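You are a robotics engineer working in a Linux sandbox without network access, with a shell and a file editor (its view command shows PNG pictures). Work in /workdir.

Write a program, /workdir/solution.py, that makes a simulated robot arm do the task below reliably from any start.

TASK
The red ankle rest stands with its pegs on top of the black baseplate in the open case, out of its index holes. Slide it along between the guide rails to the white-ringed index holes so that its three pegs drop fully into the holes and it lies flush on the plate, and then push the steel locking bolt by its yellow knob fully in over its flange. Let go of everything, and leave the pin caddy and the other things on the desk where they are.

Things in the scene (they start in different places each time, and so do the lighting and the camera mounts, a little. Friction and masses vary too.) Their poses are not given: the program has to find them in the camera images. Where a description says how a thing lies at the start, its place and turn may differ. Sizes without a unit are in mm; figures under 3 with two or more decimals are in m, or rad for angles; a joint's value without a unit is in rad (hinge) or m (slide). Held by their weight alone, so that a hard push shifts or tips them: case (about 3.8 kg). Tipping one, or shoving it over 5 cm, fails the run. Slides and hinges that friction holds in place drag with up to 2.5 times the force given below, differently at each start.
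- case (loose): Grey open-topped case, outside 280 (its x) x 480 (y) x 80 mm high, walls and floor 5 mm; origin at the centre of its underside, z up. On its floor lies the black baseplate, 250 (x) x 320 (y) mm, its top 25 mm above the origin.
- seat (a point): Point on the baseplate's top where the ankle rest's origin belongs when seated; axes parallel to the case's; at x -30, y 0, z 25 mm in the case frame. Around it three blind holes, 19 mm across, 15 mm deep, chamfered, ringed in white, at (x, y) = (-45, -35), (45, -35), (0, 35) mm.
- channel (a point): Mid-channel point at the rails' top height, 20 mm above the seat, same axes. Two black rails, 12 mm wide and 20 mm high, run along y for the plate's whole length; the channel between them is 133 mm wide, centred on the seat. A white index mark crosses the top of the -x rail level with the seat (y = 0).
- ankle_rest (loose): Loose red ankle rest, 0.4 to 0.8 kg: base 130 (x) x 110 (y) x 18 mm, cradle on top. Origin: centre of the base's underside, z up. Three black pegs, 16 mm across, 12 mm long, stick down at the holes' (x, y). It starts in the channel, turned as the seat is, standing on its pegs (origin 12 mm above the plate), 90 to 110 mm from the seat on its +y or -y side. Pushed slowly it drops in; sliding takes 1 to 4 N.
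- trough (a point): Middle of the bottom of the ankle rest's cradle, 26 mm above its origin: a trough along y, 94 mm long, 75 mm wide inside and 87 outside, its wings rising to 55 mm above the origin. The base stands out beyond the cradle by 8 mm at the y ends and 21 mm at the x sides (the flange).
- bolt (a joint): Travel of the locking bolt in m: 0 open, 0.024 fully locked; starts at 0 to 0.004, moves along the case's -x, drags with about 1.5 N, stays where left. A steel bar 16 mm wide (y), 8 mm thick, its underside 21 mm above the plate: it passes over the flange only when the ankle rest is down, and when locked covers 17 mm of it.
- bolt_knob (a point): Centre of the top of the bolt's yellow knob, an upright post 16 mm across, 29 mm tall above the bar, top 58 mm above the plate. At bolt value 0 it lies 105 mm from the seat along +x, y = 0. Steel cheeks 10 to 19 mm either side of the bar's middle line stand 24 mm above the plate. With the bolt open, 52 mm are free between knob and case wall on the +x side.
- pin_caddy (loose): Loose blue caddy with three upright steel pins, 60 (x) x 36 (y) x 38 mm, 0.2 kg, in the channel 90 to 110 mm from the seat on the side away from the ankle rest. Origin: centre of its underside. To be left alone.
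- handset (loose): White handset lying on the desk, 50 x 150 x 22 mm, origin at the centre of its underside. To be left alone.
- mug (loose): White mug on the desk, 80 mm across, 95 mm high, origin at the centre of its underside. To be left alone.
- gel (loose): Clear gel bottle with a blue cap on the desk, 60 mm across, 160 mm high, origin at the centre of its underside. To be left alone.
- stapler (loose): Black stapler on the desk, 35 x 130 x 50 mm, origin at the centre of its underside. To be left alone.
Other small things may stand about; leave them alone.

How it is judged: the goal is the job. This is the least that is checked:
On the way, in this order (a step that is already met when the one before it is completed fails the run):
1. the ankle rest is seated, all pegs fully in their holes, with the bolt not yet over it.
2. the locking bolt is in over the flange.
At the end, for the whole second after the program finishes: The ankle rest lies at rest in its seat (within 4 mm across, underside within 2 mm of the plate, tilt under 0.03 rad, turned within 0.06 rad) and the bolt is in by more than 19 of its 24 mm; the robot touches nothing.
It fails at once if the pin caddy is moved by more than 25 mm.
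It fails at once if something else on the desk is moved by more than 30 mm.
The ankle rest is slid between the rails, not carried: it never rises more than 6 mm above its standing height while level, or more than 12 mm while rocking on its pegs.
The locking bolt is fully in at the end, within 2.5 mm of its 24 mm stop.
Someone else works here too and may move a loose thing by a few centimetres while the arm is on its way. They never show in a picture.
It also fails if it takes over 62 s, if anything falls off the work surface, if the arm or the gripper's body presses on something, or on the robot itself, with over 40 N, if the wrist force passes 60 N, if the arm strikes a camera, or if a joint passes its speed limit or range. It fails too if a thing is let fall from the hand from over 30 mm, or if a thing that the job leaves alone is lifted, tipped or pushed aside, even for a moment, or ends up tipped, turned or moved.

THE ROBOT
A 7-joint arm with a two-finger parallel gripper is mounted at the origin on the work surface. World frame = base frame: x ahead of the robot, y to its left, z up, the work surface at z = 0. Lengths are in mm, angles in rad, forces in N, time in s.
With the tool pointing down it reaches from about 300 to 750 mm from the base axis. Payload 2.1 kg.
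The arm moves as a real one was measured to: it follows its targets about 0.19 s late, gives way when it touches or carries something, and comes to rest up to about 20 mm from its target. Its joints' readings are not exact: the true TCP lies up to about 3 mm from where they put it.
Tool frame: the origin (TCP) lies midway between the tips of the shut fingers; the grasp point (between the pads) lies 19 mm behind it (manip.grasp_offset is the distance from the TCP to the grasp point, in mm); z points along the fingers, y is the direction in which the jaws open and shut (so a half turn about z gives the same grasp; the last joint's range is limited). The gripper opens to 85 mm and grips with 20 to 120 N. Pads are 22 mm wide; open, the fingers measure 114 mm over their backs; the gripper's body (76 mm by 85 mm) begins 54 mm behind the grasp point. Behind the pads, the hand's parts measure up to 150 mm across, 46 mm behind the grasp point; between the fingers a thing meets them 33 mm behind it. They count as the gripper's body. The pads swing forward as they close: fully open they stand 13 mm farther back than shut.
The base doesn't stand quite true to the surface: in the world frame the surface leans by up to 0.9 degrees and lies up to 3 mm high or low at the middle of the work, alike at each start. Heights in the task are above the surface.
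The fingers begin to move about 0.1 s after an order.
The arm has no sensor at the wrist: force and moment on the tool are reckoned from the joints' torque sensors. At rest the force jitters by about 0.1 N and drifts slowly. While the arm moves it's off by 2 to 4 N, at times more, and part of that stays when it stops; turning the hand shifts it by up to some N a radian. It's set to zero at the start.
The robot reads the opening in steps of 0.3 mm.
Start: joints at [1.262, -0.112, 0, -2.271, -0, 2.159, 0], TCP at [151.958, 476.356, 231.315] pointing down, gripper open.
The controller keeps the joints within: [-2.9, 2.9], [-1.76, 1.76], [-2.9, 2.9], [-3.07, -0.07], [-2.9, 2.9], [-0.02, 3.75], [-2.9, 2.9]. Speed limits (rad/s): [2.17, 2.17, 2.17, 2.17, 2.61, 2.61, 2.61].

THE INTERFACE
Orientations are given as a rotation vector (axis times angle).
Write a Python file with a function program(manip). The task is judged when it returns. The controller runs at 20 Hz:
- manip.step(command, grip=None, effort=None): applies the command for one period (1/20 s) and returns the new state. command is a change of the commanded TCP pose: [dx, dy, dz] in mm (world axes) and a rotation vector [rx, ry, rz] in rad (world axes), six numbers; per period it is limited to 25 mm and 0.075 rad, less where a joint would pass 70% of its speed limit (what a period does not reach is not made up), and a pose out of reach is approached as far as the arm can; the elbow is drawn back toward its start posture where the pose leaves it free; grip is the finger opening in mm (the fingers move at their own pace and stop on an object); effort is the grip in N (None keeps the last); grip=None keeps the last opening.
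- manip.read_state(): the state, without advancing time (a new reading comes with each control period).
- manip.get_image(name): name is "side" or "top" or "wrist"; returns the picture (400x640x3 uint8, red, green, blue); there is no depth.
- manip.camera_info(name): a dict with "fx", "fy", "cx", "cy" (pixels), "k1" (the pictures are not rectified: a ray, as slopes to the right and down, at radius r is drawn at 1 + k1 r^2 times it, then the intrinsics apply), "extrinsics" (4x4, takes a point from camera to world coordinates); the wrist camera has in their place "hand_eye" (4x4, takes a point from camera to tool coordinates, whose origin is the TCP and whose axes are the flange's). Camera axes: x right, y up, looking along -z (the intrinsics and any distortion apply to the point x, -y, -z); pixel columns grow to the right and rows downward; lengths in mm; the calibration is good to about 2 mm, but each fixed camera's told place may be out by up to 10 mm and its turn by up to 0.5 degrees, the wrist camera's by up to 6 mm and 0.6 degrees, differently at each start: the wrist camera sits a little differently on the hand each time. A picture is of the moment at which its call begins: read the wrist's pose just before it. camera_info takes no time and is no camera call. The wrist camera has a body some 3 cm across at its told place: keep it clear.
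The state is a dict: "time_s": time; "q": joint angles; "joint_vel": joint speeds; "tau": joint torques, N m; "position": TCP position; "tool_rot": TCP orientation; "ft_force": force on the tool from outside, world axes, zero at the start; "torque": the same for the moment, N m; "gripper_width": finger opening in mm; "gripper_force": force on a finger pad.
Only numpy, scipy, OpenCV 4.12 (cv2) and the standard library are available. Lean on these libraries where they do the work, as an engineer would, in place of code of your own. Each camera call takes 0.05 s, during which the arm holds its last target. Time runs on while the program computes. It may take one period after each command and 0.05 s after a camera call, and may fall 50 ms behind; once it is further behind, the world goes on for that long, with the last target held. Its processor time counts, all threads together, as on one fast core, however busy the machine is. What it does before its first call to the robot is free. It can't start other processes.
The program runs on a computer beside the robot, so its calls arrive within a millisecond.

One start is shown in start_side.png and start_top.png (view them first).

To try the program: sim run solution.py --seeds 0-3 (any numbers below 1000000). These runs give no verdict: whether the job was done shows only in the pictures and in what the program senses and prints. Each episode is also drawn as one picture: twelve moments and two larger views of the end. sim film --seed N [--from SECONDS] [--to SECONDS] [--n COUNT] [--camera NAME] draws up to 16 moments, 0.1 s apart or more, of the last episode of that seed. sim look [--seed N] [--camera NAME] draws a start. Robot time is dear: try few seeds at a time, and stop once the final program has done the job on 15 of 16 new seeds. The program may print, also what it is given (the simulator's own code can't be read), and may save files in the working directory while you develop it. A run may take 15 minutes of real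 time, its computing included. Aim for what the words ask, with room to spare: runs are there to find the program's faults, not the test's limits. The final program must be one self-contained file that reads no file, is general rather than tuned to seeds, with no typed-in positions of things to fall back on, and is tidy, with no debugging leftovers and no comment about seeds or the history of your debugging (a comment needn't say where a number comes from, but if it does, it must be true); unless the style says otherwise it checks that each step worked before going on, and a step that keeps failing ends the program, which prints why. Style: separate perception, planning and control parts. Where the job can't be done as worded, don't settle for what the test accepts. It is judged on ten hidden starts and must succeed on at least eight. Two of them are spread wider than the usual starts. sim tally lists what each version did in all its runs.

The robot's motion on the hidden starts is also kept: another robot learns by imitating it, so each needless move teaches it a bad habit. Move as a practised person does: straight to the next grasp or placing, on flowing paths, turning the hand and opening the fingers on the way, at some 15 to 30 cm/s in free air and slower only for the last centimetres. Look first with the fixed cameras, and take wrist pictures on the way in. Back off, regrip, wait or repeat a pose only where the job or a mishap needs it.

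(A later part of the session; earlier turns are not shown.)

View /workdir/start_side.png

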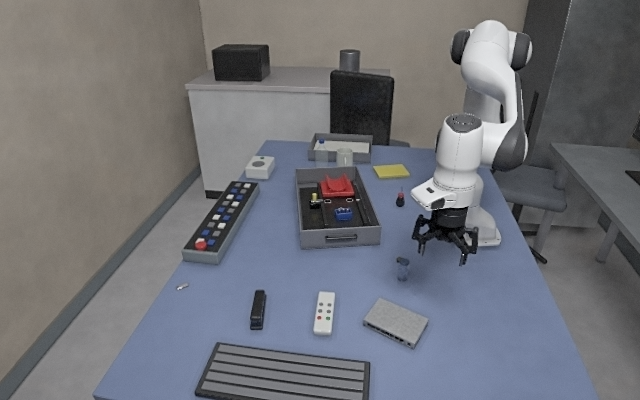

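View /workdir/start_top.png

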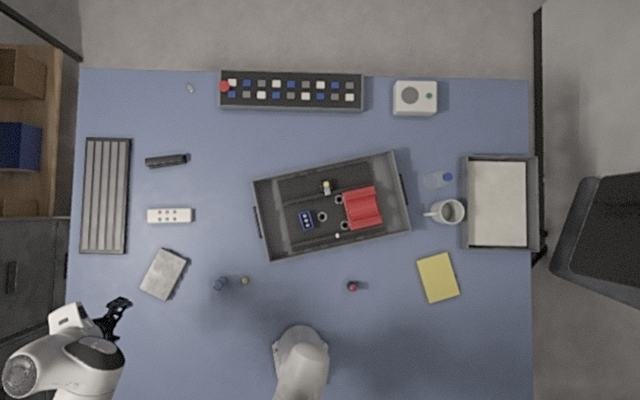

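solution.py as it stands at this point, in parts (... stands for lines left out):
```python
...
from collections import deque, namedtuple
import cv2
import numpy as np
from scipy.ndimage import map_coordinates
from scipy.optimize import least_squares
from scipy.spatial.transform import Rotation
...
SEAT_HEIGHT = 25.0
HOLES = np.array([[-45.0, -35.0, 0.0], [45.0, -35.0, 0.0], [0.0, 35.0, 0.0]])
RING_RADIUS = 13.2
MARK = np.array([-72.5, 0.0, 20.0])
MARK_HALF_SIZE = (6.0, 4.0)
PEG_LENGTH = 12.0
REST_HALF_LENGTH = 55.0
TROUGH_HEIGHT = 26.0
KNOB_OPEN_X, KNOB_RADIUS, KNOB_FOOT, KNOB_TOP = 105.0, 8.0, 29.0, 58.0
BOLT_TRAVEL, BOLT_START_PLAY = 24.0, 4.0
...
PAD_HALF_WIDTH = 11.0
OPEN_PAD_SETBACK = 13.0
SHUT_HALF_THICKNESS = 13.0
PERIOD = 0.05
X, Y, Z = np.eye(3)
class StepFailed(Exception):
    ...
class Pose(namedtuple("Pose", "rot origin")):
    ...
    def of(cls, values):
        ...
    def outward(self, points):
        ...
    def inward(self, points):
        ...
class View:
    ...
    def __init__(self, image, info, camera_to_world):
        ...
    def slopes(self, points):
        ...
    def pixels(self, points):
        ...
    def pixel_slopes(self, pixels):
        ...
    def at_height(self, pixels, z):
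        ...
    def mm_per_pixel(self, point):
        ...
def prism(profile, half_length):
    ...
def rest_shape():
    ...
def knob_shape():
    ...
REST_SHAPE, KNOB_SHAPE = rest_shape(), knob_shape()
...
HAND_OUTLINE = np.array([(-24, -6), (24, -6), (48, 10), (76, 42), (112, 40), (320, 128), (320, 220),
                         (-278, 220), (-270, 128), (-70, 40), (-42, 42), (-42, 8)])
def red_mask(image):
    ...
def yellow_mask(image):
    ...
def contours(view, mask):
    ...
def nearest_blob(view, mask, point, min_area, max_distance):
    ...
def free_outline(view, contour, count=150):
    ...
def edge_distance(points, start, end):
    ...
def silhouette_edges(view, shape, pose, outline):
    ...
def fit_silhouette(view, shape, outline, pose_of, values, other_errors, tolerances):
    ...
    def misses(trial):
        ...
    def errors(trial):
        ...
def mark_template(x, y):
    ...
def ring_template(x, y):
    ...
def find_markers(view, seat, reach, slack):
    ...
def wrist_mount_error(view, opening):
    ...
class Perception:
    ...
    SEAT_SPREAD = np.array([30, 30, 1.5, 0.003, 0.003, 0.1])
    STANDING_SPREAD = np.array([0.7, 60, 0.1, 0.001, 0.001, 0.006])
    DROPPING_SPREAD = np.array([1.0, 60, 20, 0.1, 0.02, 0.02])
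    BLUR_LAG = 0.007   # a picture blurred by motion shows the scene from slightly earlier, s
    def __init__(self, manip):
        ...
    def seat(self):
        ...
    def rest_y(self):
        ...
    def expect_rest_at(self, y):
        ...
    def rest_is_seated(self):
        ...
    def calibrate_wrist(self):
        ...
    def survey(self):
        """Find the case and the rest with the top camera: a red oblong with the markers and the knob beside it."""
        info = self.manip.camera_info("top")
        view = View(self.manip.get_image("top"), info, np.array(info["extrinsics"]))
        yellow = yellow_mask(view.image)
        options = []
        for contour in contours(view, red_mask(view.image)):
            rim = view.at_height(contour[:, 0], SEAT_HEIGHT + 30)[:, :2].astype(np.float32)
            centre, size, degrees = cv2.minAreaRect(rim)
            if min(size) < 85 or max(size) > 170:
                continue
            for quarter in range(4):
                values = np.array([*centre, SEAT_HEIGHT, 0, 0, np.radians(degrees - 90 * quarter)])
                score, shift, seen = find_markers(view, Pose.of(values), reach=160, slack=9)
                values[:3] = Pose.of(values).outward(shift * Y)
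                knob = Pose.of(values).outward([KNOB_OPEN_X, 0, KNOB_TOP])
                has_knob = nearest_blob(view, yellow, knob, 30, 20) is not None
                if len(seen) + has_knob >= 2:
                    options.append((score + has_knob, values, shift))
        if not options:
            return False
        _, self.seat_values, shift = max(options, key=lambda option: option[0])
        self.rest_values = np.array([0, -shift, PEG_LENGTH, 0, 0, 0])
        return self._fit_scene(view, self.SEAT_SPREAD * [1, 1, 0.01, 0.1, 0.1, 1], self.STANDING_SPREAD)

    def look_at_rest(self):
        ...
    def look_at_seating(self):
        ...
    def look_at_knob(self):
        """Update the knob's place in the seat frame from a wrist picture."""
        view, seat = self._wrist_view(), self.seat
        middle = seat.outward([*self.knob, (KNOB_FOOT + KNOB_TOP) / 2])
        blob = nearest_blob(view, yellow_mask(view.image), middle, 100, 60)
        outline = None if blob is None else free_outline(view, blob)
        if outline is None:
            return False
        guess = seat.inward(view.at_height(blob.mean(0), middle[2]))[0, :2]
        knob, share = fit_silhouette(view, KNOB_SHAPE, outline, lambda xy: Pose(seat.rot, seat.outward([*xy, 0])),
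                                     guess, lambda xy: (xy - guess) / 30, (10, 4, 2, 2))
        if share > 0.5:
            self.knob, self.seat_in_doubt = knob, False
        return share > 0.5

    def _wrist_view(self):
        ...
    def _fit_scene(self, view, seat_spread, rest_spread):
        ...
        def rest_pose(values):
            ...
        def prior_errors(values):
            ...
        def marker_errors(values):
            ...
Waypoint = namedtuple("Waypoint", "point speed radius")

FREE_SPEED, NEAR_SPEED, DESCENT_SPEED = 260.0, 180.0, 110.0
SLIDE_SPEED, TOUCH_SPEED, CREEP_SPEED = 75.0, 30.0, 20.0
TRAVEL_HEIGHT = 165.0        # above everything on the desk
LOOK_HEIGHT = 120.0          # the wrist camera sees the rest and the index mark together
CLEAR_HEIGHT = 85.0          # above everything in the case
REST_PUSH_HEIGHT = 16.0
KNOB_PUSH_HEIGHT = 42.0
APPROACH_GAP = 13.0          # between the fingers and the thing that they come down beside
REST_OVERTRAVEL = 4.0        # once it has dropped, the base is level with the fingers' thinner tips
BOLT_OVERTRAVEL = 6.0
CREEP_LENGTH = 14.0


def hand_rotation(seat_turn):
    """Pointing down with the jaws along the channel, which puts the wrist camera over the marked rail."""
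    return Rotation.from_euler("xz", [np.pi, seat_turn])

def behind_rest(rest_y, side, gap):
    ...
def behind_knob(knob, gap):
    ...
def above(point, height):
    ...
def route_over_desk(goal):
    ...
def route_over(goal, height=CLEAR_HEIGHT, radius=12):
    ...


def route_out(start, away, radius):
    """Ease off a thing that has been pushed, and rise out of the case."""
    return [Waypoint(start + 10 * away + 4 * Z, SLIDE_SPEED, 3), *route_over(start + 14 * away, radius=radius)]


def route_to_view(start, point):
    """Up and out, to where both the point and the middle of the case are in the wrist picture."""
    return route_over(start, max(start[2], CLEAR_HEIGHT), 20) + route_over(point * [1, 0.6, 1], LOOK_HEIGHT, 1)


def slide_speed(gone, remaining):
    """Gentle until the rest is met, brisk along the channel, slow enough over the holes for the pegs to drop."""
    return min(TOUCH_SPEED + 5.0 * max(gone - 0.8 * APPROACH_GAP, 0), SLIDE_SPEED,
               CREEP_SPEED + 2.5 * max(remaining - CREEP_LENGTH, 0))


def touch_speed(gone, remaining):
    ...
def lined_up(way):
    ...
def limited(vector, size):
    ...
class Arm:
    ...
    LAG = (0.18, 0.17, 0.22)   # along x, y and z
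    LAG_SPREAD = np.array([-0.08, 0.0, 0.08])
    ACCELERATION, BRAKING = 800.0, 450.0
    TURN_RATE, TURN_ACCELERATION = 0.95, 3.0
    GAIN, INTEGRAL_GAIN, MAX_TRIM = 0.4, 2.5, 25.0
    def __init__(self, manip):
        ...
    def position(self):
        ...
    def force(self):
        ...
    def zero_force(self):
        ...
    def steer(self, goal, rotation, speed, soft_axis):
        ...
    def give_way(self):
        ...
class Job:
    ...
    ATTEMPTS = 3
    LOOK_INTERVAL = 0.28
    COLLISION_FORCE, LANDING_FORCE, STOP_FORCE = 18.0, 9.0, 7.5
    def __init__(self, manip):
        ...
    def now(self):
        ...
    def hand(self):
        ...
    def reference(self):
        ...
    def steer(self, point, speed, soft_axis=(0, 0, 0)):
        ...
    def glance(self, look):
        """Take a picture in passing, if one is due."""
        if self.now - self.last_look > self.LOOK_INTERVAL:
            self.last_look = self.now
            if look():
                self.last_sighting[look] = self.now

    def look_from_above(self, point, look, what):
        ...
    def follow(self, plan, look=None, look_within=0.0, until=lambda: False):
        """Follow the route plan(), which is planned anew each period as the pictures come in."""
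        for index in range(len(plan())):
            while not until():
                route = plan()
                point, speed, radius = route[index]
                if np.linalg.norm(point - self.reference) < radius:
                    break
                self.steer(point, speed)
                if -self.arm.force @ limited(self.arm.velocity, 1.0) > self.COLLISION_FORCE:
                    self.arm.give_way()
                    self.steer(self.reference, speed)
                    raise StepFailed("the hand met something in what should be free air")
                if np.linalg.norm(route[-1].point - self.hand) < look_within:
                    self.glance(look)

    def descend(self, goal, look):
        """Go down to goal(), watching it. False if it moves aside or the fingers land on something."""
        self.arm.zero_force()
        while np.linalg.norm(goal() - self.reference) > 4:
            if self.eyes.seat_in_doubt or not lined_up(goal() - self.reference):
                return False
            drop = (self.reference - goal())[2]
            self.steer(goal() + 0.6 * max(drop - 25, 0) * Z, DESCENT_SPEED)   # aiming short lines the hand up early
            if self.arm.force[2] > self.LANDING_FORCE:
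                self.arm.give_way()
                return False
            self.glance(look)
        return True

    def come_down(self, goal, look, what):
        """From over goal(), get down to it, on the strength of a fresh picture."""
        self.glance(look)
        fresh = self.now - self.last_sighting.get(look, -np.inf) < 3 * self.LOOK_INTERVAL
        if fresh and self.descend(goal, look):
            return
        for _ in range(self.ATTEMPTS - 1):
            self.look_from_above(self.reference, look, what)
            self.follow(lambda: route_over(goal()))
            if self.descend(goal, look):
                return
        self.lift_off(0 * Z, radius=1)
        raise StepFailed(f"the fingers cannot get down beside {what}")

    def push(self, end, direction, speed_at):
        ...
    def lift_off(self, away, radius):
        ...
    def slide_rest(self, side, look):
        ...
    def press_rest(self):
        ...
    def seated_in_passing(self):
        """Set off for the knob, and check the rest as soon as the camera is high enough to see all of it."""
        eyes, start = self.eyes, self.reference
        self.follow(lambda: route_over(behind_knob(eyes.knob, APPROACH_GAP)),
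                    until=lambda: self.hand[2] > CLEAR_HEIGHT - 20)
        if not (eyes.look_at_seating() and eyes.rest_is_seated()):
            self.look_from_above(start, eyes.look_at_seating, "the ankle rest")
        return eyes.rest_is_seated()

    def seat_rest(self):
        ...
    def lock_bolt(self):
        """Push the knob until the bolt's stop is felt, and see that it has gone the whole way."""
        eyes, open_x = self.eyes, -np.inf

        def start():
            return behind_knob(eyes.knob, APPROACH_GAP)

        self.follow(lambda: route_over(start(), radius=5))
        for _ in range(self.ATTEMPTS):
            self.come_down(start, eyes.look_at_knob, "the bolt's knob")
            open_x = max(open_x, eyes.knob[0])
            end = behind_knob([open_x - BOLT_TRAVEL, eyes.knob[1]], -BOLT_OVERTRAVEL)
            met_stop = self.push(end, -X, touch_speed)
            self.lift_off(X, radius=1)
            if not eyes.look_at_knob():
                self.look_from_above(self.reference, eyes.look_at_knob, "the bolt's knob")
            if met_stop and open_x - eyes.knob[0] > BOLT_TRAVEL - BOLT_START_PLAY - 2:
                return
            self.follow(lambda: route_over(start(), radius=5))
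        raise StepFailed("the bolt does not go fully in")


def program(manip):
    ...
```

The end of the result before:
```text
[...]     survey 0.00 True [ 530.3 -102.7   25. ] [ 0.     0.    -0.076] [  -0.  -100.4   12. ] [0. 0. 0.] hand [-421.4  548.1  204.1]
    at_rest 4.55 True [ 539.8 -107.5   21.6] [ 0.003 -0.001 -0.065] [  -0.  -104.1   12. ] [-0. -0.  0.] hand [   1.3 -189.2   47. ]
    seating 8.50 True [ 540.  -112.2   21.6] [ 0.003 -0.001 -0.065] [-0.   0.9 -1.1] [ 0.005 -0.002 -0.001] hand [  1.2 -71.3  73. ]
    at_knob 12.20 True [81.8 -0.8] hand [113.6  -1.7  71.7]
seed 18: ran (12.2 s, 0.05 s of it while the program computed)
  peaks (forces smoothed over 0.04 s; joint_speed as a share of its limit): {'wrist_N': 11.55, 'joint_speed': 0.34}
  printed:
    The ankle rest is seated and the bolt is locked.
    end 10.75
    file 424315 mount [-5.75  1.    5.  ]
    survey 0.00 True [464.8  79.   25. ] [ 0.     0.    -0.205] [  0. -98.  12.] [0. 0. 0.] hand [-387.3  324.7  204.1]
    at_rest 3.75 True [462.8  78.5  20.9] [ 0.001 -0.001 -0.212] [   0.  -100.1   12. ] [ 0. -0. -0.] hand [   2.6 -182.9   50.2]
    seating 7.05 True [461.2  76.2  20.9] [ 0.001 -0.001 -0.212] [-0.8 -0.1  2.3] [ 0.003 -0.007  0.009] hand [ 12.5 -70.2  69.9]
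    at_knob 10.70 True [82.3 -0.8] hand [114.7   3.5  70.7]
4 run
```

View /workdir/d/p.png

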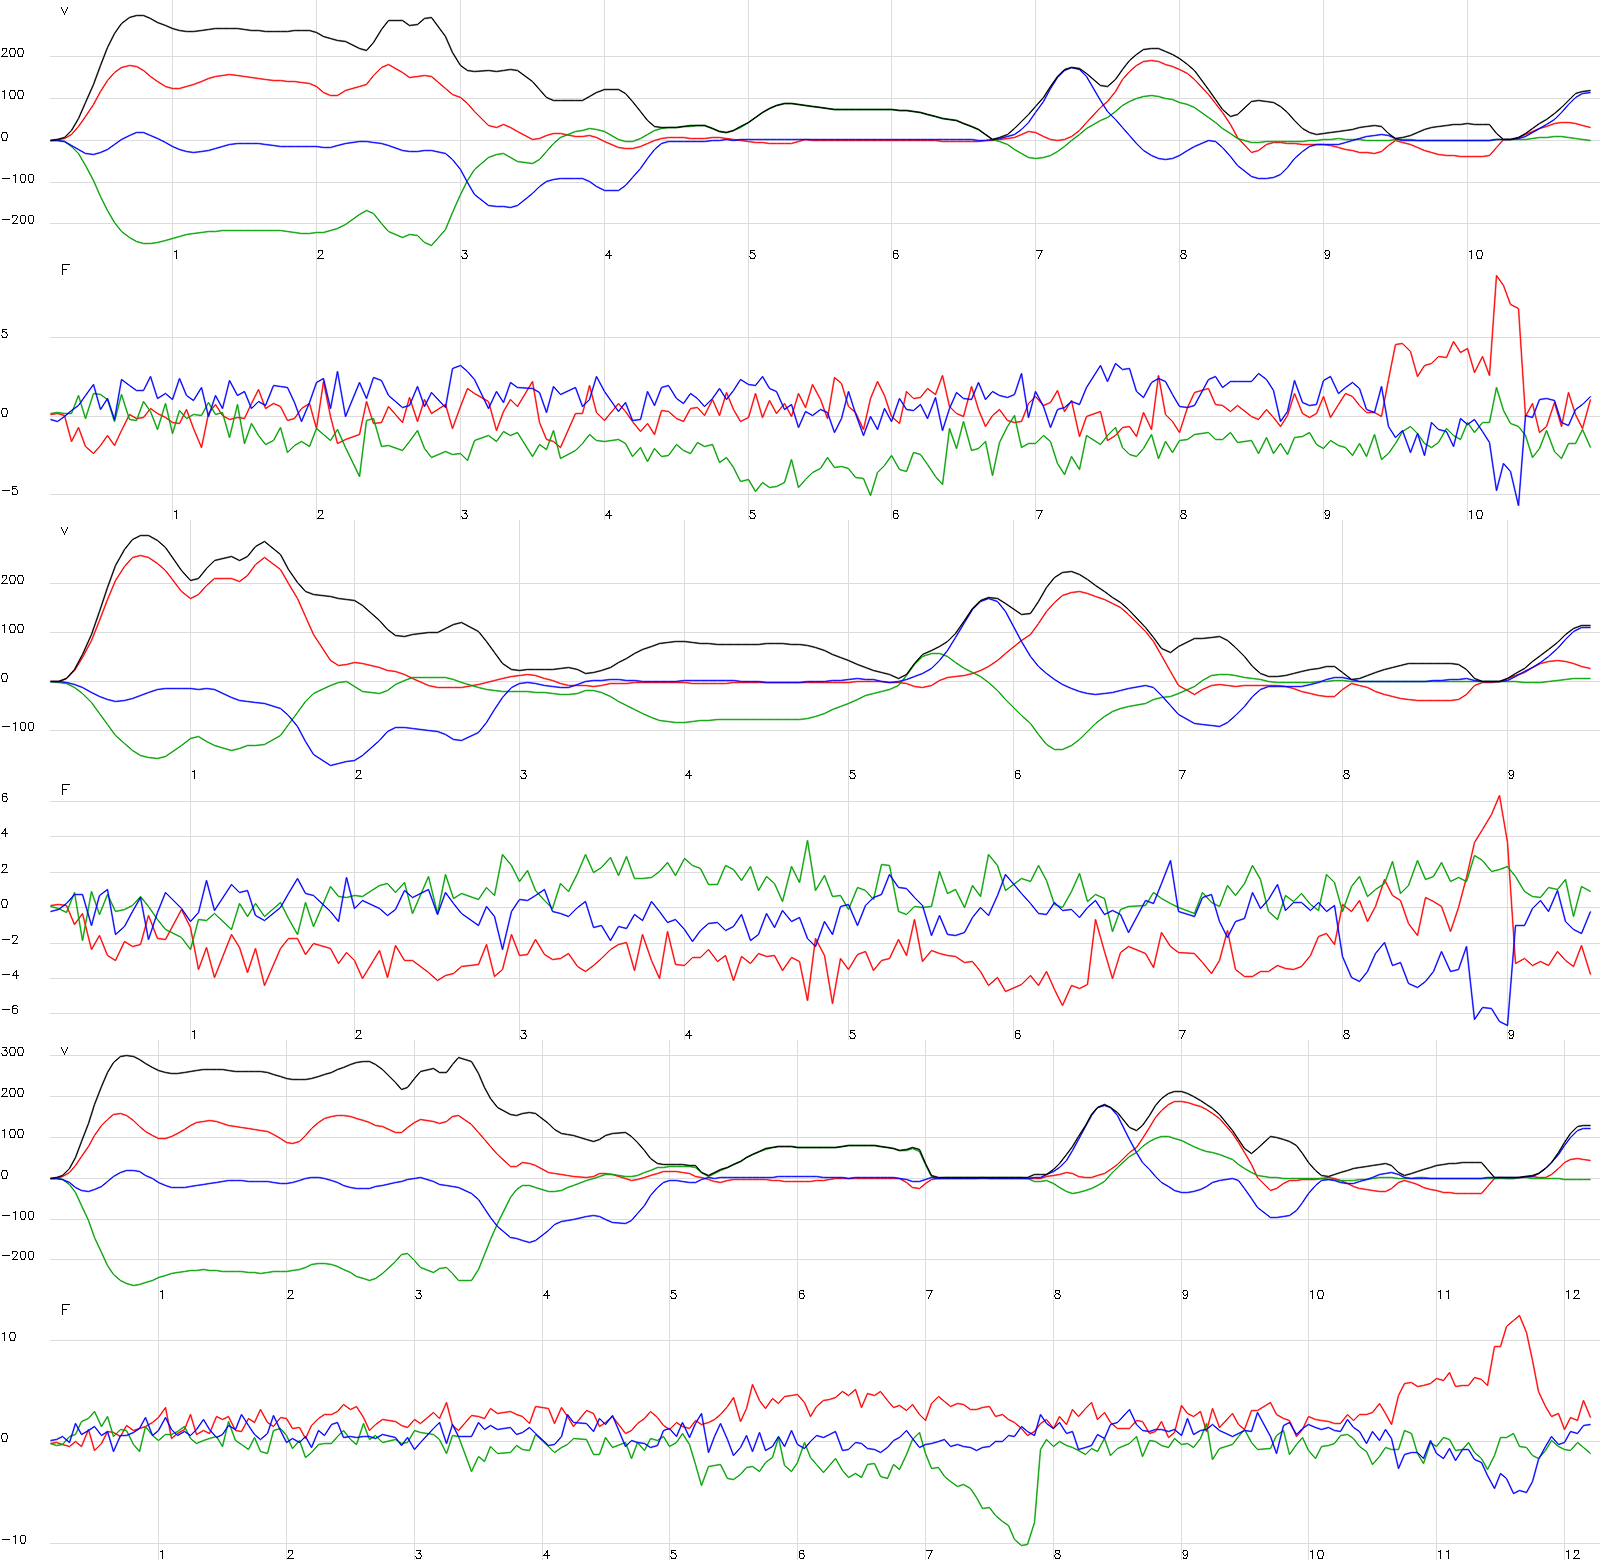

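```bash
cd /workdir; python3 - <<'E'
s=open('solution.py').read()
def rep(a,b):
    global s
    assert a in s,a
    s=s.replace(a,b)
rep("""                return False
            self.glance(look)
""","""                return False
            if self.hand[2] > LOWEST_LOOK:
                self.glance(look)
""")
rep("self.hand[2] > CLEAR_HEIGHT - 20","self.hand[2] > LOWEST_LOOK")
rep("REST_PUSH_HEIGHT = 16.0","LOWEST_LOOK = 66.0           # from lower down the rest's far end can be out of the picture\nREST_PUSH_HEIGHT = 16.0")
rep("CREEP_LENGTH = 14.0","CREEP_LENGTH = 18.0")
rep("CREEP_SPEED + 2.5 *","CREEP_SPEED + 2.2 *")
rep("REST_OVERTRAVEL = 4.0","REST_OVERTRAVEL = 4.5")
open('solution.py','w').write(s)
E
cat > fA.py <<'E'
# first push ends 15 mm short
_push=Job.push;_n=[0]
def _p2(s,end,d,f):
    _n[0]+=1
    return _push(s,end-15*d*(_n[0]==1),d,f)
Job.push=_p2
E
cat > fB.py <<'E'
# until the hand is low over the case, the world appears 35 mm off: as if the case were moved late
_wv=Perception._wrist_view;_on=[1];_D=np.array([18.,30,0])
def _w2(s):
    v=_wv(s)
    if s.manip.read_state()['position'][2]<125:_on[0]=0
    v.pose=Pose(v.pose.rot,v.pose.origin+_D*_on[0]);return v
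Perception._wrist_view=_w2
E
(cat solution.py fA.py; echo VERB=0; cat wrap.py) > testA.py; (cat solution.py fB.py; echo VERB=1; cat wrap.py) > testB.py
sim run testA.py --seeds 17 | grep -v drawn; sim run testB.py --seeds 16-17 | grep -v drawn
```

```text
seed 17: ran (17.4 s)
  peaks (forces smoothed over 0.04 s; joint_speed as a share of its limit): {'wrist_N': 9.93, 'joint_speed': 0.35}
  printed:
    The ankle rest is seated and the bolt is locked.
    end 15.95
    file 438337 mount [ 1.5 -1.   5. ]
    survey 0.00 True [ 530.3 -102.7   25. ] [ 0.     0.    -0.076] [  -0.  -100.4   12. ] [0. 0. 0.] hand [-421.4  548.1  204.1]
    at_rest 4.25 True [ 540.  -110.7   21.6] [ 0.003 -0.001 -0.069] [   0.  -104.1   12. ] [ 0.  0. -0.] hand [  -0.3 -185.7   76.3]
    seating 8.00 True [ 539.8 -113.2   21.6] [ 0.003 -0.001 -0.069] [-1.5 -4.8 10.6] [ 0.011 -0.008  0.001] hand [  4.6 -85.6  73.9]
    seating 8.65 True [ 540.1 -113.2   21.6] [ 0.003 -0.001 -0.069] [-0.8 -4.9 11.6] [ 0.001 -0.003  0.002] hand [ 22.7 -50.8 104.8]
    seating 8.70 True [ 540.2 -112.3   21.6] [ 0.003 -0.001 -0.069] [-0.8 -6.1 11.8] [ 0.001 -0.002  0.004] hand [ 18.6 -53.1 108. ]
    seating 9.05 True [ 540.2 -113.4   21.6] [ 0.003 -0.001 -0.069] [-1.4 -5.2 11. ] [ 0.007 -0.003  0.004] hand [ -1.4 -44.2 121.3]
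    seating 9.50 True [ 540.5 -111.9   21.6] [ 0.003 -0.001 -0.069] [-1.4 -4.1 10.3] [ 0.01  -0.001  0.001] hand [ -8.1 -52.6 109.7]
    seating 9.80 True [ 540.3 -111.3   21.6] [ 0.003 -0.001 -0.069] [-1.5 -6.1 12.2] [0.002 0.001 0.002] hand [ -7.  -90.1  78.5]
    seating 12.25 True [ 540.9 -112.3   21.6] [ 0.003 -0.001 -0.069] [ 0.   0.8 -0.9] [-0.004 -0.     0.003] hand [  9.5 -76.3  68.5]
    at_knob 15.90 True [80.9 -0.4] hand [113.1  -1.9  71.1]
1 run
seed 16: ran (12.8 s)
  peaks (forces smoothed over 0.04 s; joint_speed as a share of its limit): {'wrist_N': 10.32, 'joint_speed': 0.24}
  printed:
    The ankle rest is seated and the bolt is locked.
    end 11.35
    file 410505 mount [-5.5 -1.   4. ]
    survey 0.00 True [425.6  96.   25. ] [ 0.     0.    -0.075] [  0. 105.  12.] [0. 0. 0.] hand [-301.6  358.1  204.1]
    at_rest 0.85 True [452.6 132.9  24.5] [-0.     0.    -0.079] [  0. 105.  12.] [-0.  0.  0.] hand [-224.7  262.1  191. ]
    at_rest 1.15 True [450.1 129.5  23.5] [-0.001 -0.    -0.086] [  0.2 107.8  12. ] [0.    0.    0.001] hand [-165.6  229.8  188.7]
    at_rest 1.45 True [449.3 130.6  23.8] [-0.    -0.001 -0.074] [ -0. 107.  12.] [ 0.    -0.    -0.003] hand [-87.6 205.1 180.2]
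    at_rest 1.75 True [450.1 130.5  25.5] [ 0.    -0.003 -0.071] [ -0.4 107.3  12. ] [ 0.    -0.    -0.003] hand [-23.3 193.4 152. ]
    at_rest 2.05 True [431.2 101.5  25.7] [ 0.001 -0.003 -0.07 ] [ -0.  107.3  12. ] [ 0. -0. -0.] hand [  8.7 221.2 102.7]
    at_rest 2.90 True [432.  102.6  23.8] [-0.001 -0.005 -0.07 ] [ -0.4 106.4  12. ] [ 0.    -0.     0.001] hand [ 22.  142.4 114.1]
    at_rest 3.40 True [432.  100.4  24.2] [-0.001 -0.006 -0.069] [ -0.1 106.8  12. ] [ 0.    -0.    -0.001] hand [ -3.5 156.9 106.9]
    at_rest 3.70 True [431.5 101.9  25.1] [-0.    -0.007 -0.069] [ -0.  106.8  12. ] [ 0.    -0.    -0.002] hand [ -2.3 184.2  75.6]
    seating 7.75 True [430.4 104.   25.1] [-0.    -0.007 -0.069] [ 0.8 -1.9 -2.3] [ 0.023 -0.005 -0.001] hand [ 6.5 76.3 72.2]
    at_knob 8.50 True [102.  -2.] hand [116.    7.9  83.5]
    at_knob 8.80 True [103.   -2.1] hand [137.8  -2.6  76.7]
    at_knob 11.30 True [81.2 -2.2] hand [117.1   0.2  70.4]
seed 17: ran (15.35 s)
  peaks (forces smoothed over 0.04 s; joint_speed as a share of its limit): {'wrist_N': 10.95, 'joint_speed': 0.39}
  printed:
    The ankle rest is seated and the bolt is locked.
    end 13.9
    file 438337 mount [ 1.5 -1.   5. ]
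    survey 0.00 True [ 530.3 -102.7   25. ] [ 0.     0.    -0.076] [  -0.  -100.4   12. ] [0. 0. 0.] hand [-421.4  548.1  204.1]
    at_rest 2.75 True [556.7 -83.5  24.6] [ 0.   -0.   -0.07] [ -0.3 -99.8  12. ] [-0.    -0.     0.003] hand [-145.1   -1.4  177. ]
    at_rest 3.05 True [556.3 -83.2  22.4] [ 0.002 -0.    -0.067] [  -0.3 -101.    12. ] [ 0.    -0.     0.001] hand [-104.9  -59.3  177.8]
    at_rest 3.35 True [557.  -80.5  20.5] [ 0.003 -0.001 -0.067] [  -0.4 -103.4   12. ] [ 0.    -0.     0.002] hand [ -50.3 -123.1  175.7]
    at_rest 3.65 True [557.5 -80.9  21.6] [ 0.003 -0.001 -0.069] [  -0.3 -104.3   12. ] [ 0.    -0.     0.002] hand [ -13.4 -174.2  149.4]
    at_rest 3.95 True [ 540.2 -110.3   21.7] [ 0.003 -0.002 -0.07 ] [  -0.5 -104.8   12. ] [ 0.    -0.     0.003] hand [  12.2 -148.8  103.9]
    at_rest 4.70 True [ 540.  -112.    19.8] [ 0.004 -0.002 -0.067] [  -0.  -103.9   12. ] [ 0.    -0.     0.002] hand [ 29.1 -98.5 109.5]
    at_rest 5.40 True [ 540.4 -109.3   19.8] [ 0.004 -0.002 -0.069] [   0.  -103.9   12. ] [ 0.  0. -0.] hand [  -9.1 -166.9   99.3]
    at_rest 5.70 True [ 540.1 -110.4   20.8] [ 0.004 -0.001 -0.07 ] [   0.  -103.9   12. ] [ 0.  0. -0.] hand [  -1.2 -185.    75.1]
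    seating 10.10 True [ 540.3 -112.4   20.8] [ 0.004 -0.001 -0.07 ] [ 0.   1.5 -0.8] [ 0.001 -0.     0.001] hand [ -0.8 -76.5  72.5]
    at_knob 10.95 True [101.5  -0.1] hand [117.7  -9.4  82.9]
    at_knob 11.25 True [102.5   0.1] hand [138.4   1.1  76.7]
    at_knob 13.85 True [81.7 -0. ] hand [113.3  -0.9  71.5]
2 run
```

```bash
cd /workdir; python3 - <<'E'
s=open('solution.py').read()
def rep(a,b):
    global s
    assert a in s,a
    s=s.replace(a,b)
a=s.index("        self.glance(look)\n        fresh");b=s.index("        self.lift_off(0 * Z")
s=s[:a]+'''        for _ in range(self.ATTEMPTS):
            self.glance(look)
            stale = self.now - self.last_sighting.get(look, -np.inf) > 3 * self.LOOK_INTERVAL
            if stale or self.eyes.seat_in_doubt:
                self.look_from_above(self.reference, look, what)
            rise = route_up(self.reference)
            self.follow(lambda: rise + route_over(goal()))
            if self.descend(goal, look):
                return
'''+s[b:]
rep("        self.lift_off(0 * Z, radius=1)\n","        self.follow(lambda: route_up(self.reference))\n")
rep("""                self.arm.give_way()
                return False
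""","""                self.arm.give_way()
                self.last_sighting.clear()
                return False
""")
rep("def route_to_view","""def route_up(start):
    return route_over(start, max(start[2], CLEAR_HEIGHT), radius=20)


def route_to_view""")
rep("return route_over(start, max(start[2], CLEAR_HEIGHT), 20) + route_over(point * [1, 0.6, 1], LOOK_HEIGHT, 1)","return route_up(start) + route_over(point * [1, 0.6, 1], LOOK_HEIGHT, radius=1)")
rep("""            if self.hand[2] > LOWEST_LOOK:
                self.glance(look)
""","""            self.glance(look)
""")
rep("if self.now - self.last_look > self.LOOK_INTERVAL:","if self.now - self.last_look > self.LOOK_INTERVAL and self.hand[2] > LOWEST_LOOK:")
rep("""        eyes, open_x = self.eyes, -np.inf
""","""        eyes, open_x = self.eyes, -np.inf
""")
rep("""        self.follow(lambda: route_over(start(), radius=5))
        for _ in range(self.ATTEMPTS):
""","""        for _ in range(self.ATTEMPTS):
            self.follow(lambda: route_over(start(), radius=5))
""")
rep("""                return
            self.follow(lambda: route_over(start(), radius=5))
""","""                return
""")
open('solution.py','w').write(s)
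E
sed -n '/^class Perception/,$p' solution.py; awk 'length>120' solution.py; sim run solution.py --seeds 100-105
```

```text
class Perception:
    """Keeps track of the case, the ankle rest and the knob."""

    # Spread of (x, y, z, tilt, tilt, turn): the seat about its last estimate, the rest about its pose in the channel
    SEAT_SPREAD = np.array([30, 30, 1.5, 0.003, 0.003, 0.1])
    STANDING_SPREAD = np.array([0.7, 60, 0.1, 0.001, 0.001, 0.006])
    DROPPING_SPREAD = np.array([1.0, 60, 20, 0.1, 0.02, 0.02])
    BLUR_LAG = 0.007   # a picture blurred by motion shows the scene from slightly earlier, s

    def __init__(self, manip):
        self.manip = manip
        self.mount_error = np.zeros(3)
        self.seat_values = None   # the seat frame in the world
        self.rest_values = None   # the ankle rest in the seat frame
        self.knob = np.array([KNOB_OPEN_X, 0.0])
        self.seat_in_doubt = False   # the rest has moved, and no marker shows whether the case went with it

    @property
    def seat(self):
        return Pose.of(self.seat_values)

    @property
    def rest_y(self):
        return self.rest_values[1]

    def expect_rest_at(self, y):
        self.rest_values[1:3] = y, PEG_LENGTH / 2

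    def rest_is_seated(self):
        _, y, z, pitch, roll, _ = self.rest_values
        return abs(y) < 5 and z < PEG_LENGTH / 2 and np.hypot(pitch, roll) < 0.06

    def calibrate_wrist(self):
        info = self.manip.camera_info("wrist")
        opening = self.manip.read_state()["gripper_width"]
        view = View(self.manip.get_image("wrist"), info, np.array(info["hand_eye"]))
        self.mount_error = wrist_mount_error(view, opening)

    def survey(self):
        """Find the case and the rest with the top camera: a red oblong with the markers and the knob beside it."""
        info = self.manip.camera_info("top")
        view = View(self.manip.get_image("top"), info, np.array(info["extrinsics"]))
        yellow = yellow_mask(view.image)
        options = []
        for contour in contours(view, red_mask(view.image)):
            rim = view.at_height(contour[:, 0], SEAT_HEIGHT + 30)[:, :2].astype(np.float32)
            centre, size, degrees = cv2.minAreaRect(rim)
            if min(size) < 85 or max(size) > 170:
                continue
            for quarter in range(4):
                values = np.array([*centre, SEAT_HEIGHT, 0, 0, np.radians(degrees - 90 * quarter)])
                score, shift, seen = find_markers(view, Pose.of(values), reach=160, slack=9)
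                values[:3] = Pose.of(values).outward(shift * Y)
                knob = Pose.of(values).outward([KNOB_OPEN_X, 0, KNOB_TOP])
                has_knob = nearest_blob(view, yellow, knob, 30, 20) is not None
                if len(seen) + has_knob >= 2:
                    options.append((score + has_knob, values, shift))
        if not options:
            return False
        _, self.seat_values, shift = max(options, key=lambda option: option[0])
        self.rest_values = np.array([0, -shift, PEG_LENGTH, 0, 0, 0])
        return self._fit_scene(view, self.SEAT_SPREAD * [1, 1, 0.01, 0.1, 0.1, 1], self.STANDING_SPREAD)

    def look_at_rest(self):
        """Update the seat and the rest, standing on its pegs, from a wrist picture."""
        return self._fit_scene(self._wrist_view(), self.SEAT_SPREAD, self.STANDING_SPREAD)

    def look_at_seating(self):
        """Measure from a wrist picture how far the rest is from the index mark, and how high and level it lies."""
        return self._fit_scene(self._wrist_view(), self.SEAT_SPREAD * [1, 1, 0.01, 0.1, 0.1, 0.03],
                               self.DROPPING_SPREAD)

    def look_at_knob(self):
        """Update the knob's place in the seat frame from a wrist picture."""
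        view, seat = self._wrist_view(), self.seat
        middle = seat.outward([*self.knob, (KNOB_FOOT + KNOB_TOP) / 2])
        blob = nearest_blob(view, yellow_mask(view.image), middle, 100, 60)
        outline = None if blob is None else free_outline(view, blob)
        if outline is None:
            return False
        guess = seat.inward(view.at_height(blob.mean(0), middle[2]))[0, :2]
        knob, share = fit_silhouette(view, KNOB_SHAPE, outline, lambda xy: Pose(seat.rot, seat.outward([*xy, 0])),
                                     guess, lambda xy: (xy - guess) / 30, (10, 4, 2, 2))
        if share > 0.5:
            self.knob, self.seat_in_doubt = knob, False
        return share > 0.5

    def _wrist_view(self):
        state, info = self.manip.read_state(), self.manip.camera_info("wrist")
        image = self.manip.get_image("wrist")
        velocity = (self.manip.read_state()["position"] - state["position"]) / PERIOD
        tool = Pose(Rotation.from_rotvec(state["tool_rot"]).as_matrix(), state["position"] - self.BLUR_LAG * velocity)
        mount = np.c_[tool.rot, tool.outward(self.mount_error)]
        view = View(image, info, mount @ info["hand_eye"])
        hand = HAND_OUTLINE + view.pixels(tool.outward(-PAD_HALF_WIDTH * X))
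        cv2.fillPoly(view.clear, [hand.astype(np.int32)], 0)
        return view

    def _fit_scene(self, view, seat_spread, rest_spread):
        """Fit the rest's silhouette, which gives the channel, then the markers, which place the seat along it."""
        def rest_pose(values):
            seat, rest = Pose.of(values[:6]), Pose.of(values[6:])
            return Pose(seat.rot @ rest.rot, seat.outward(rest.origin))

        def prior_errors(values):
            return (values - expected) / spread

        def marker_errors(values):
            misses = (view.slopes(Pose.of(values[:6]).outward(model)) - found) * view.focal[0]
            return np.concatenate([misses.ravel(), prior_errors(values)])

        values = np.r_[self.seat_values, self.rest_values]
        expected = np.r_[self.seat_values, 0, self.rest_y, PEG_LENGTH, 0, 0, 0]
        spread = np.r_[seat_spread, rest_spread]
        blob = nearest_blob(view, red_mask(view.image), rest_pose(values).outward(TROUGH_HEIGHT * Z), 3000, 120)
        outline = None if blob is None else free_outline(view, blob)
        if outline is None:
            return False
        values, _ = fit_silhouette(view, REST_SHAPE, outline, rest_pose, values, prior_errors, (200, 100, 40, 15, 5))
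        _, _, seen = find_markers(view, Pose.of(values[:6]), reach=70, slack=7)
        pairs = np.reshape(seen, (-1, 2, 3))
        model, found = pairs[:, 0], view.slopes(pairs[:, 1])
        values, share = fit_silhouette(view, REST_SHAPE, outline, rest_pose, values, marker_errors, (3, 2))
        if share < 0.6:
            return False
        slip = values[7] - self.rest_y
        self.seat_in_doubt = not seen and (self.seat_in_doubt or abs(slip) > 7)
        if not seen:   # then a small shift of the rest is taken for one of the whole case
            values[:3], values[7] = Pose.of(values[:6]).outward(slip * Y), self.rest_y
        self.seat_values, self.rest_values = values[:6], values[6:]
        return True


# -------------------------------------------------------------------------------- planning

# A point of a route in the seat frame, the speed toward it, and the distance at which it counts as passed
Waypoint = namedtuple("Waypoint", "point speed radius")

FREE_SPEED, NEAR_SPEED, DESCENT_SPEED = 260.0, 180.0, 110.0
SLIDE_SPEED, TOUCH_SPEED, CREEP_SPEED = 75.0, 30.0, 20.0
TRAVEL_HEIGHT = 165.0        # above everything on the desk
LOOK_HEIGHT = 120.0          # the wrist camera sees the rest and the index mark together
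CLEAR_HEIGHT = 85.0          # above everything in the case
LOWEST_LOOK = 66.0           # from lower down the rest's far end can be out of the picture
REST_PUSH_HEIGHT = 16.0
KNOB_PUSH_HEIGHT = 42.0
APPROACH_GAP = 13.0          # between the fingers and the thing that they come down beside
REST_OVERTRAVEL = 4.5        # once it has dropped, the base is level with the fingers' thinner tips
BOLT_OVERTRAVEL = 6.0
CREEP_LENGTH = 18.0


def hand_rotation(seat_turn):
    """Pointing down with the jaws along the channel, which puts the wrist camera over the marked rail."""
    return Rotation.from_euler("xz", [np.pi, seat_turn])


def behind_rest(rest_y, side, gap):
    return np.array([0, rest_y + side * (REST_HALF_LENGTH + SHUT_HALF_THICKNESS + gap), REST_PUSH_HEIGHT])


def behind_knob(knob, gap):
    return np.array([knob[0] + KNOB_RADIUS + PAD_HALF_WIDTH + gap, knob[1], KNOB_PUSH_HEIGHT])


def above(point, height):
    return np.array([point[0], point[1], height])


def route_over_desk(goal):
    return [Waypoint(above(goal, TRAVEL_HEIGHT), FREE_SPEED, 70), *route_over(goal)]


def route_over(goal, height=CLEAR_HEIGHT, radius=12):
    return [Waypoint(above(goal, height), NEAR_SPEED, radius)]


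def route_out(start, away, radius):
    """Ease off a thing that has been pushed, and rise out of the case."""
    return [Waypoint(start + 10 * away + 4 * Z, SLIDE_SPEED, 3), *route_over(start + 14 * away, radius=radius)]


def route_up(start):
    return route_over(start, max(start[2], CLEAR_HEIGHT), radius=20)


def route_to_view(start, point):
    """Up and out, to where both the point and the middle of the case are in the wrist picture."""
    return route_up(start) + route_over(point * [1, 0.6, 1], LOOK_HEIGHT, radius=1)


def slide_speed(gone, remaining):
    """Gentle until the rest is met, brisk along the channel, slow enough over the holes for the pegs to drop."""
    return min(TOUCH_SPEED + 5.0 * max(gone - 0.8 * APPROACH_GAP, 0), SLIDE_SPEED,
               CREEP_SPEED + 2.2 * max(remaining - CREEP_LENGTH, 0))


def touch_speed(gone, remaining):
    return TOUCH_SPEED


def lined_up(way):
    """Whether the way to a goal is steep enough to pass the things beside it."""
    return np.linalg.norm(way[:2]) < 9 + 0.15 * abs(way[2])


# --------------------------------------------------------------------------------- control

def limited(vector, size):
    return vector * min(1.0, size / (np.linalg.norm(vector) + 1e-12))


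class Arm:
    """Steers a smooth reference pose and keeps the lagging, yielding arm on it."""

    LAG = (0.18, 0.17, 0.22)   # along x, y and z
    LAG_SPREAD = np.array([-0.08, 0.0, 0.08])
    ACCELERATION, BRAKING = 800.0, 450.0
    TURN_RATE, TURN_ACCELERATION = 0.95, 3.0
    GAIN, INTEGRAL_GAIN, MAX_TRIM = 0.4, 2.5, 25.0

    def __init__(self, manip):
        self.manip = manip
        state = manip.read_state()
        self.reference = np.array(state["position"], float)
        self.command = self.reference.copy()
        self.rotation = Rotation.from_rotvec(state["tool_rot"])
        self.velocity, self.spin, self.trim = np.zeros((3, 3))
        self.history = deque([(state["time_s"], *self.reference)], maxlen=12)
        self.forces = deque([state["ft_force"]], maxlen=8)
        self.force_bias = np.zeros(3)

    @property
    def position(self):
        return self.manip.read_state()["position"]

    @property
    def force(self):
        return np.median(list(self.forces)[-3:], axis=0) - self.force_bias

    def zero_force(self):
        self.force_bias = np.median(self.forces, axis=0)

    def steer(self, goal, rotation, speed, soft_axis):
        """Go one period toward a pose, braking so as to stop at it. Along soft_axis the arm is left to yield."""
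        due = self.manip.read_state()["time_s"] + PERIOD
        dt = min(due - self.history[-1][0], 2 * PERIOD)
        way = goal - self.reference
        wanted = limited(way / (dt + PERIOD), min(speed, np.sqrt(2 * self.BRAKING * np.linalg.norm(way))))
        self.velocity = self.velocity + limited(wanted - self.velocity, self.ACCELERATION * dt)
        self.reference = self.reference + self.velocity * dt
        self.history.append((due, *self.reference))

        wanted = limited(5 * (rotation * self.rotation.inv()).as_rotvec(), self.TURN_RATE)
        self.spin = self.spin + limited(wanted - self.spin, self.TURN_ACCELERATION * dt)
        turn = limited(self.spin * dt, 0.07)
        self.rotation = Rotation.from_rotvec(turn) * self.rotation

        times, *track = np.transpose(self.history)
        expected = [np.interp(due - PERIOD - lag + self.LAG_SPREAD, times, axis).mean()
                    for axis, lag in zip(track, self.LAG)]
        error = expected - self.position
        error -= 0.8 * (error @ soft_axis) * soft_axis
        self.trim = limited(self.trim + self.INTEGRAL_GAIN * error * dt, self.MAX_TRIM)
        move = limited(self.reference + self.trim + self.GAIN * error - self.command, 24.0)
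        self.command = self.command + move
        self.forces.append(self.manip.step(np.r_[move, turn], grip=0, effort=40)["ft_force"])

    def give_way(self):
        """Stop driving into whatever is holding the hand back."""
        self.reference = np.array(self.position, float)
        self.velocity = np.zeros(3)
        self.history.clear()
        self.history.append((self.manip.read_state()["time_s"], *self.reference))


class Job:
    """The two steps of the job, each one checked, and tried again if it did not work."""

    ATTEMPTS = 3
    LOOK_INTERVAL = 0.28
    COLLISION_FORCE, LANDING_FORCE, STOP_FORCE = 18.0, 9.0, 7.5

    def __init__(self, manip):
        self.manip = manip
        self.eyes = Perception(manip)
        if not any(self.eyes.survey() for _ in range(self.ATTEMPTS)):
            raise StepFailed("the top camera does not show the ankle rest beside its seat")
        self.eyes.calibrate_wrist()
        self.arm = Arm(manip)
        self.last_look = -np.inf
        self.last_sighting = {}

    @property
    def now(self):
        return self.manip.read_state()["time_s"]

    @property
    def hand(self):
        return self.eyes.seat.inward(self.arm.position)

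    @property
    def reference(self):
        return self.eyes.seat.inward(self.arm.reference)

    def steer(self, point, speed, soft_axis=(0, 0, 0)):
        seat = self.eyes.seat
        self.arm.steer(seat.outward(point), hand_rotation(self.eyes.seat_values[5]), speed, seat.rot @ soft_axis)

    def glance(self, look):
        """Take a picture in passing, if one is due."""
        if self.now - self.last_look > self.LOOK_INTERVAL and self.hand[2] > LOWEST_LOOK:
            self.last_look = self.now
            if look():
                self.last_sighting[look] = self.now

    def look_from_above(self, point, look, what):
        """Go up for a full view, where a picture taken in passing would not do."""
        route = route_to_view(self.reference, point)
        self.follow(lambda: route)
        if not any(look() for _ in range(self.ATTEMPTS)):
            raise StepFailed(f"the wrist camera does not show {what}")

    def follow(self, plan, look=None, look_within=0.0, until=lambda: False):
        """Follow the route plan(), which is planned anew each period as the pictures come in."""
        for index in range(len(plan())):
            while not until():
                route = plan()
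                point, speed, radius = route[index]
                if np.linalg.norm(point - self.reference) < radius:
                    break
                self.steer(point, speed)
                if -self.arm.force @ limited(self.arm.velocity, 1.0) > self.COLLISION_FORCE:
                    self.arm.give_way()
                    self.steer(self.reference, speed)
                    raise StepFailed("the hand met something in what should be free air")
                if np.linalg.norm(route[-1].point - self.hand) < look_within:
                    self.glance(look)

    def descend(self, goal, look):
        """Go down to goal(), watching it. False if it moves aside or the fingers land on something."""
        self.arm.zero_force()
        while np.linalg.norm(goal() - self.reference) > 4:
            if self.eyes.seat_in_doubt or not lined_up(goal() - self.reference):
                return False
            drop = (self.reference - goal())[2]
            self.steer(goal() + 0.6 * max(drop - 25, 0) * Z, DESCENT_SPEED)   # aiming short lines the hand up early
            if self.arm.force[2] > self.LANDING_FORCE:
                self.arm.give_way()
                self.last_sighting.clear()
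                return False
            self.glance(look)
        return True

    def come_down(self, goal, look, what):
        """From over goal(), get down to it, on the strength of a fresh picture."""
        for _ in range(self.ATTEMPTS):
            self.glance(look)
            stale = self.now - self.last_sighting.get(look, -np.inf) > 3 * self.LOOK_INTERVAL
            if stale or self.eyes.seat_in_doubt:
                self.look_from_above(self.reference, look, what)
            rise = route_up(self.reference)
            self.follow(lambda: rise + route_over(goal()))
            if self.descend(goal, look):
                return
        self.follow(lambda: route_up(self.reference))
        raise StepFailed(f"the fingers cannot get down beside {what}")

    def push(self, end, direction, speed_at):
        """Push along direction until the hand is at end or meets a stop. True if it met a stop."""
        length = remaining = (end - self.hand) @ direction
        deadline = self.now + 2.0 + length / CREEP_SPEED
        met_stop = False
        while remaining > 0 and not met_stop and self.now < deadline:
            ahead = end + ((self.reference - end) @ direction + 12) * direction
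            self.steer(ahead, speed_at(length - remaining, remaining), soft_axis=direction)
            remaining = (end - self.hand) @ direction
            met_stop = -self.arm.force @ self.eyes.seat.rot @ direction > self.STOP_FORCE
        self.arm.give_way()
        return met_stop

    def lift_off(self, away, radius):
        route = route_out(self.reference, away, radius)
        self.follow(lambda: route)

    def slide_rest(self, side, look):
        """Come down behind the rest and slide it to the seat."""
        eyes = self.eyes
        self.come_down(lambda: behind_rest(eyes.rest_y, side, APPROACH_GAP), look, "the ankle rest")
        self.push(behind_rest(0, side, -REST_OVERTRAVEL), -side * Y, slide_speed)
        eyes.expect_rest_at(side * max(side * (self.hand - behind_rest(0, side, 0))[1], 0))
        self.lift_off(side * Y, radius=25)

    def press_rest(self):
        """Press on the trough of a rest that hangs in the mouths of its holes."""
        end = np.array([0, self.eyes.rest_y, TROUGH_HEIGHT - 5])
        self.follow(lambda: route_over(end, radius=3))
        self.arm.zero_force()
        self.push(end, -Z, touch_speed)
        self.lift_off(Z, radius=25)

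    def seated_in_passing(self):
        """Set off for the knob, and check the rest as soon as the camera is high enough to see all of it."""
        eyes, start = self.eyes, self.reference
        self.follow(lambda: route_over(behind_knob(eyes.knob, APPROACH_GAP)),
                    until=lambda: self.hand[2] > LOWEST_LOOK)
        if not (eyes.look_at_seating() and eyes.rest_is_seated()):
            self.look_from_above(start, eyes.look_at_seating, "the ankle rest")
        return eyes.rest_is_seated()

    def seat_rest(self):
        eyes, side = self.eyes, np.sign(self.eyes.rest_y)
        self.follow(lambda: route_over_desk(behind_rest(eyes.rest_y, side, APPROACH_GAP)), eyes.look_at_rest, 260)
        for attempt in range(self.ATTEMPTS):
            if side * eyes.rest_y > 3:
                self.slide_rest(side, eyes.look_at_seating if attempt else eyes.look_at_rest)
            elif side * eyes.rest_y > -5:
                self.press_rest()
            else:
                raise StepFailed("the ankle rest is past its holes, and the caddy leaves no room to push it back")
            if self.seated_in_passing():
                return
        raise StepFailed("the ankle rest does not drop fully into its holes")

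    def lock_bolt(self):
        """Push the knob until the bolt's stop is felt, and see that it has gone the whole way."""
        eyes, open_x = self.eyes, -np.inf

        def start():
            return behind_knob(eyes.knob, APPROACH_GAP)

        for _ in range(self.ATTEMPTS):
            self.follow(lambda: route_over(start(), radius=5))
            self.come_down(start, eyes.look_at_knob, "the bolt's knob")
            open_x = max(open_x, eyes.knob[0])
            end = behind_knob([open_x - BOLT_TRAVEL, eyes.knob[1]], -BOLT_OVERTRAVEL)
            met_stop = self.push(end, -X, touch_speed)
            self.lift_off(X, radius=1)
            if not eyes.look_at_knob():
                self.look_from_above(self.reference, eyes.look_at_knob, "the bolt's knob")
            if met_stop and open_x - eyes.knob[0] > BOLT_TRAVEL - BOLT_START_PLAY - 2:
                return
        raise StepFailed("the bolt does not go fully in")


def program(manip):
    cv2.setNumThreads(1)
    try:
        job = Job(manip)
        job.seat_rest()
        job.lock_bolt()
    except StepFailed as failure:
        print(f"Stopped: {failure}.")
    else:
        print("The ankle rest is seated and the bolt is locked.")
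seed 100: ran (12.45 s)
  peaks (forces smoothed over 0.04 s; joint_speed as a share of its limit): {'wrist_N': 10.23, 'joint_speed': 0.37}
  printed:
    The ankle rest is seated and the bolt is locked.
seed 101: ran (11.65 s)
  peaks (forces smoothed over 0.04 s; joint_speed as a share of its limit): {'wrist_N': 10.92, 'joint_speed': 0.36}
  printed:
    The ankle rest is seated and the bolt is locked.
seed 102: ran (11.4 s)
  peaks (forces smoothed over 0.04 s; joint_speed as a share of its limit): {'wrist_N': 10.74, 'joint_speed': 0.29}
  printed:
    The ankle rest is seated and the bolt is locked.
seed 103: ran (13.7 s)
  peaks (forces smoothed over 0.04 s; joint_speed as a share of its limit): {'wrist_N': 11.27, 'joint_speed': 0.33}
  printed:
    The ankle rest is seated and the bolt is locked.
seed 104: ran (12.2 s)
  peaks (forces smoothed over 0.04 s; joint_speed as a share of its limit): {'wrist_N': 9.22, 'joint_speed': 0.37}
  printed:
    The ankle rest is seated and the bolt is locked.
seed 105: ran (11.4 s)
  peaks (forces smoothed over 0.04 s; joint_speed as a share of its limit): {'wrist_N': 9.89, 'joint_speed': 0.33}
  printed:
    The ankle rest is seated and the bolt is locked.
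seed 100 drawn, picture: /workdir/pics/film_30_100.png
seed 101 drawn, picture: /workdir/pics/film_30_101.png
seed 102 drawn, picture: /workdir/pics/film_30_102.png
seed 103 drawn, picture: /workdir/pics/film_30_103.png
seed 104 drawn, picture: /workdir/pics/film_30_104.png
seed 105 drawn, picture: /workdir/pics/film_30_105.png
6 run
```

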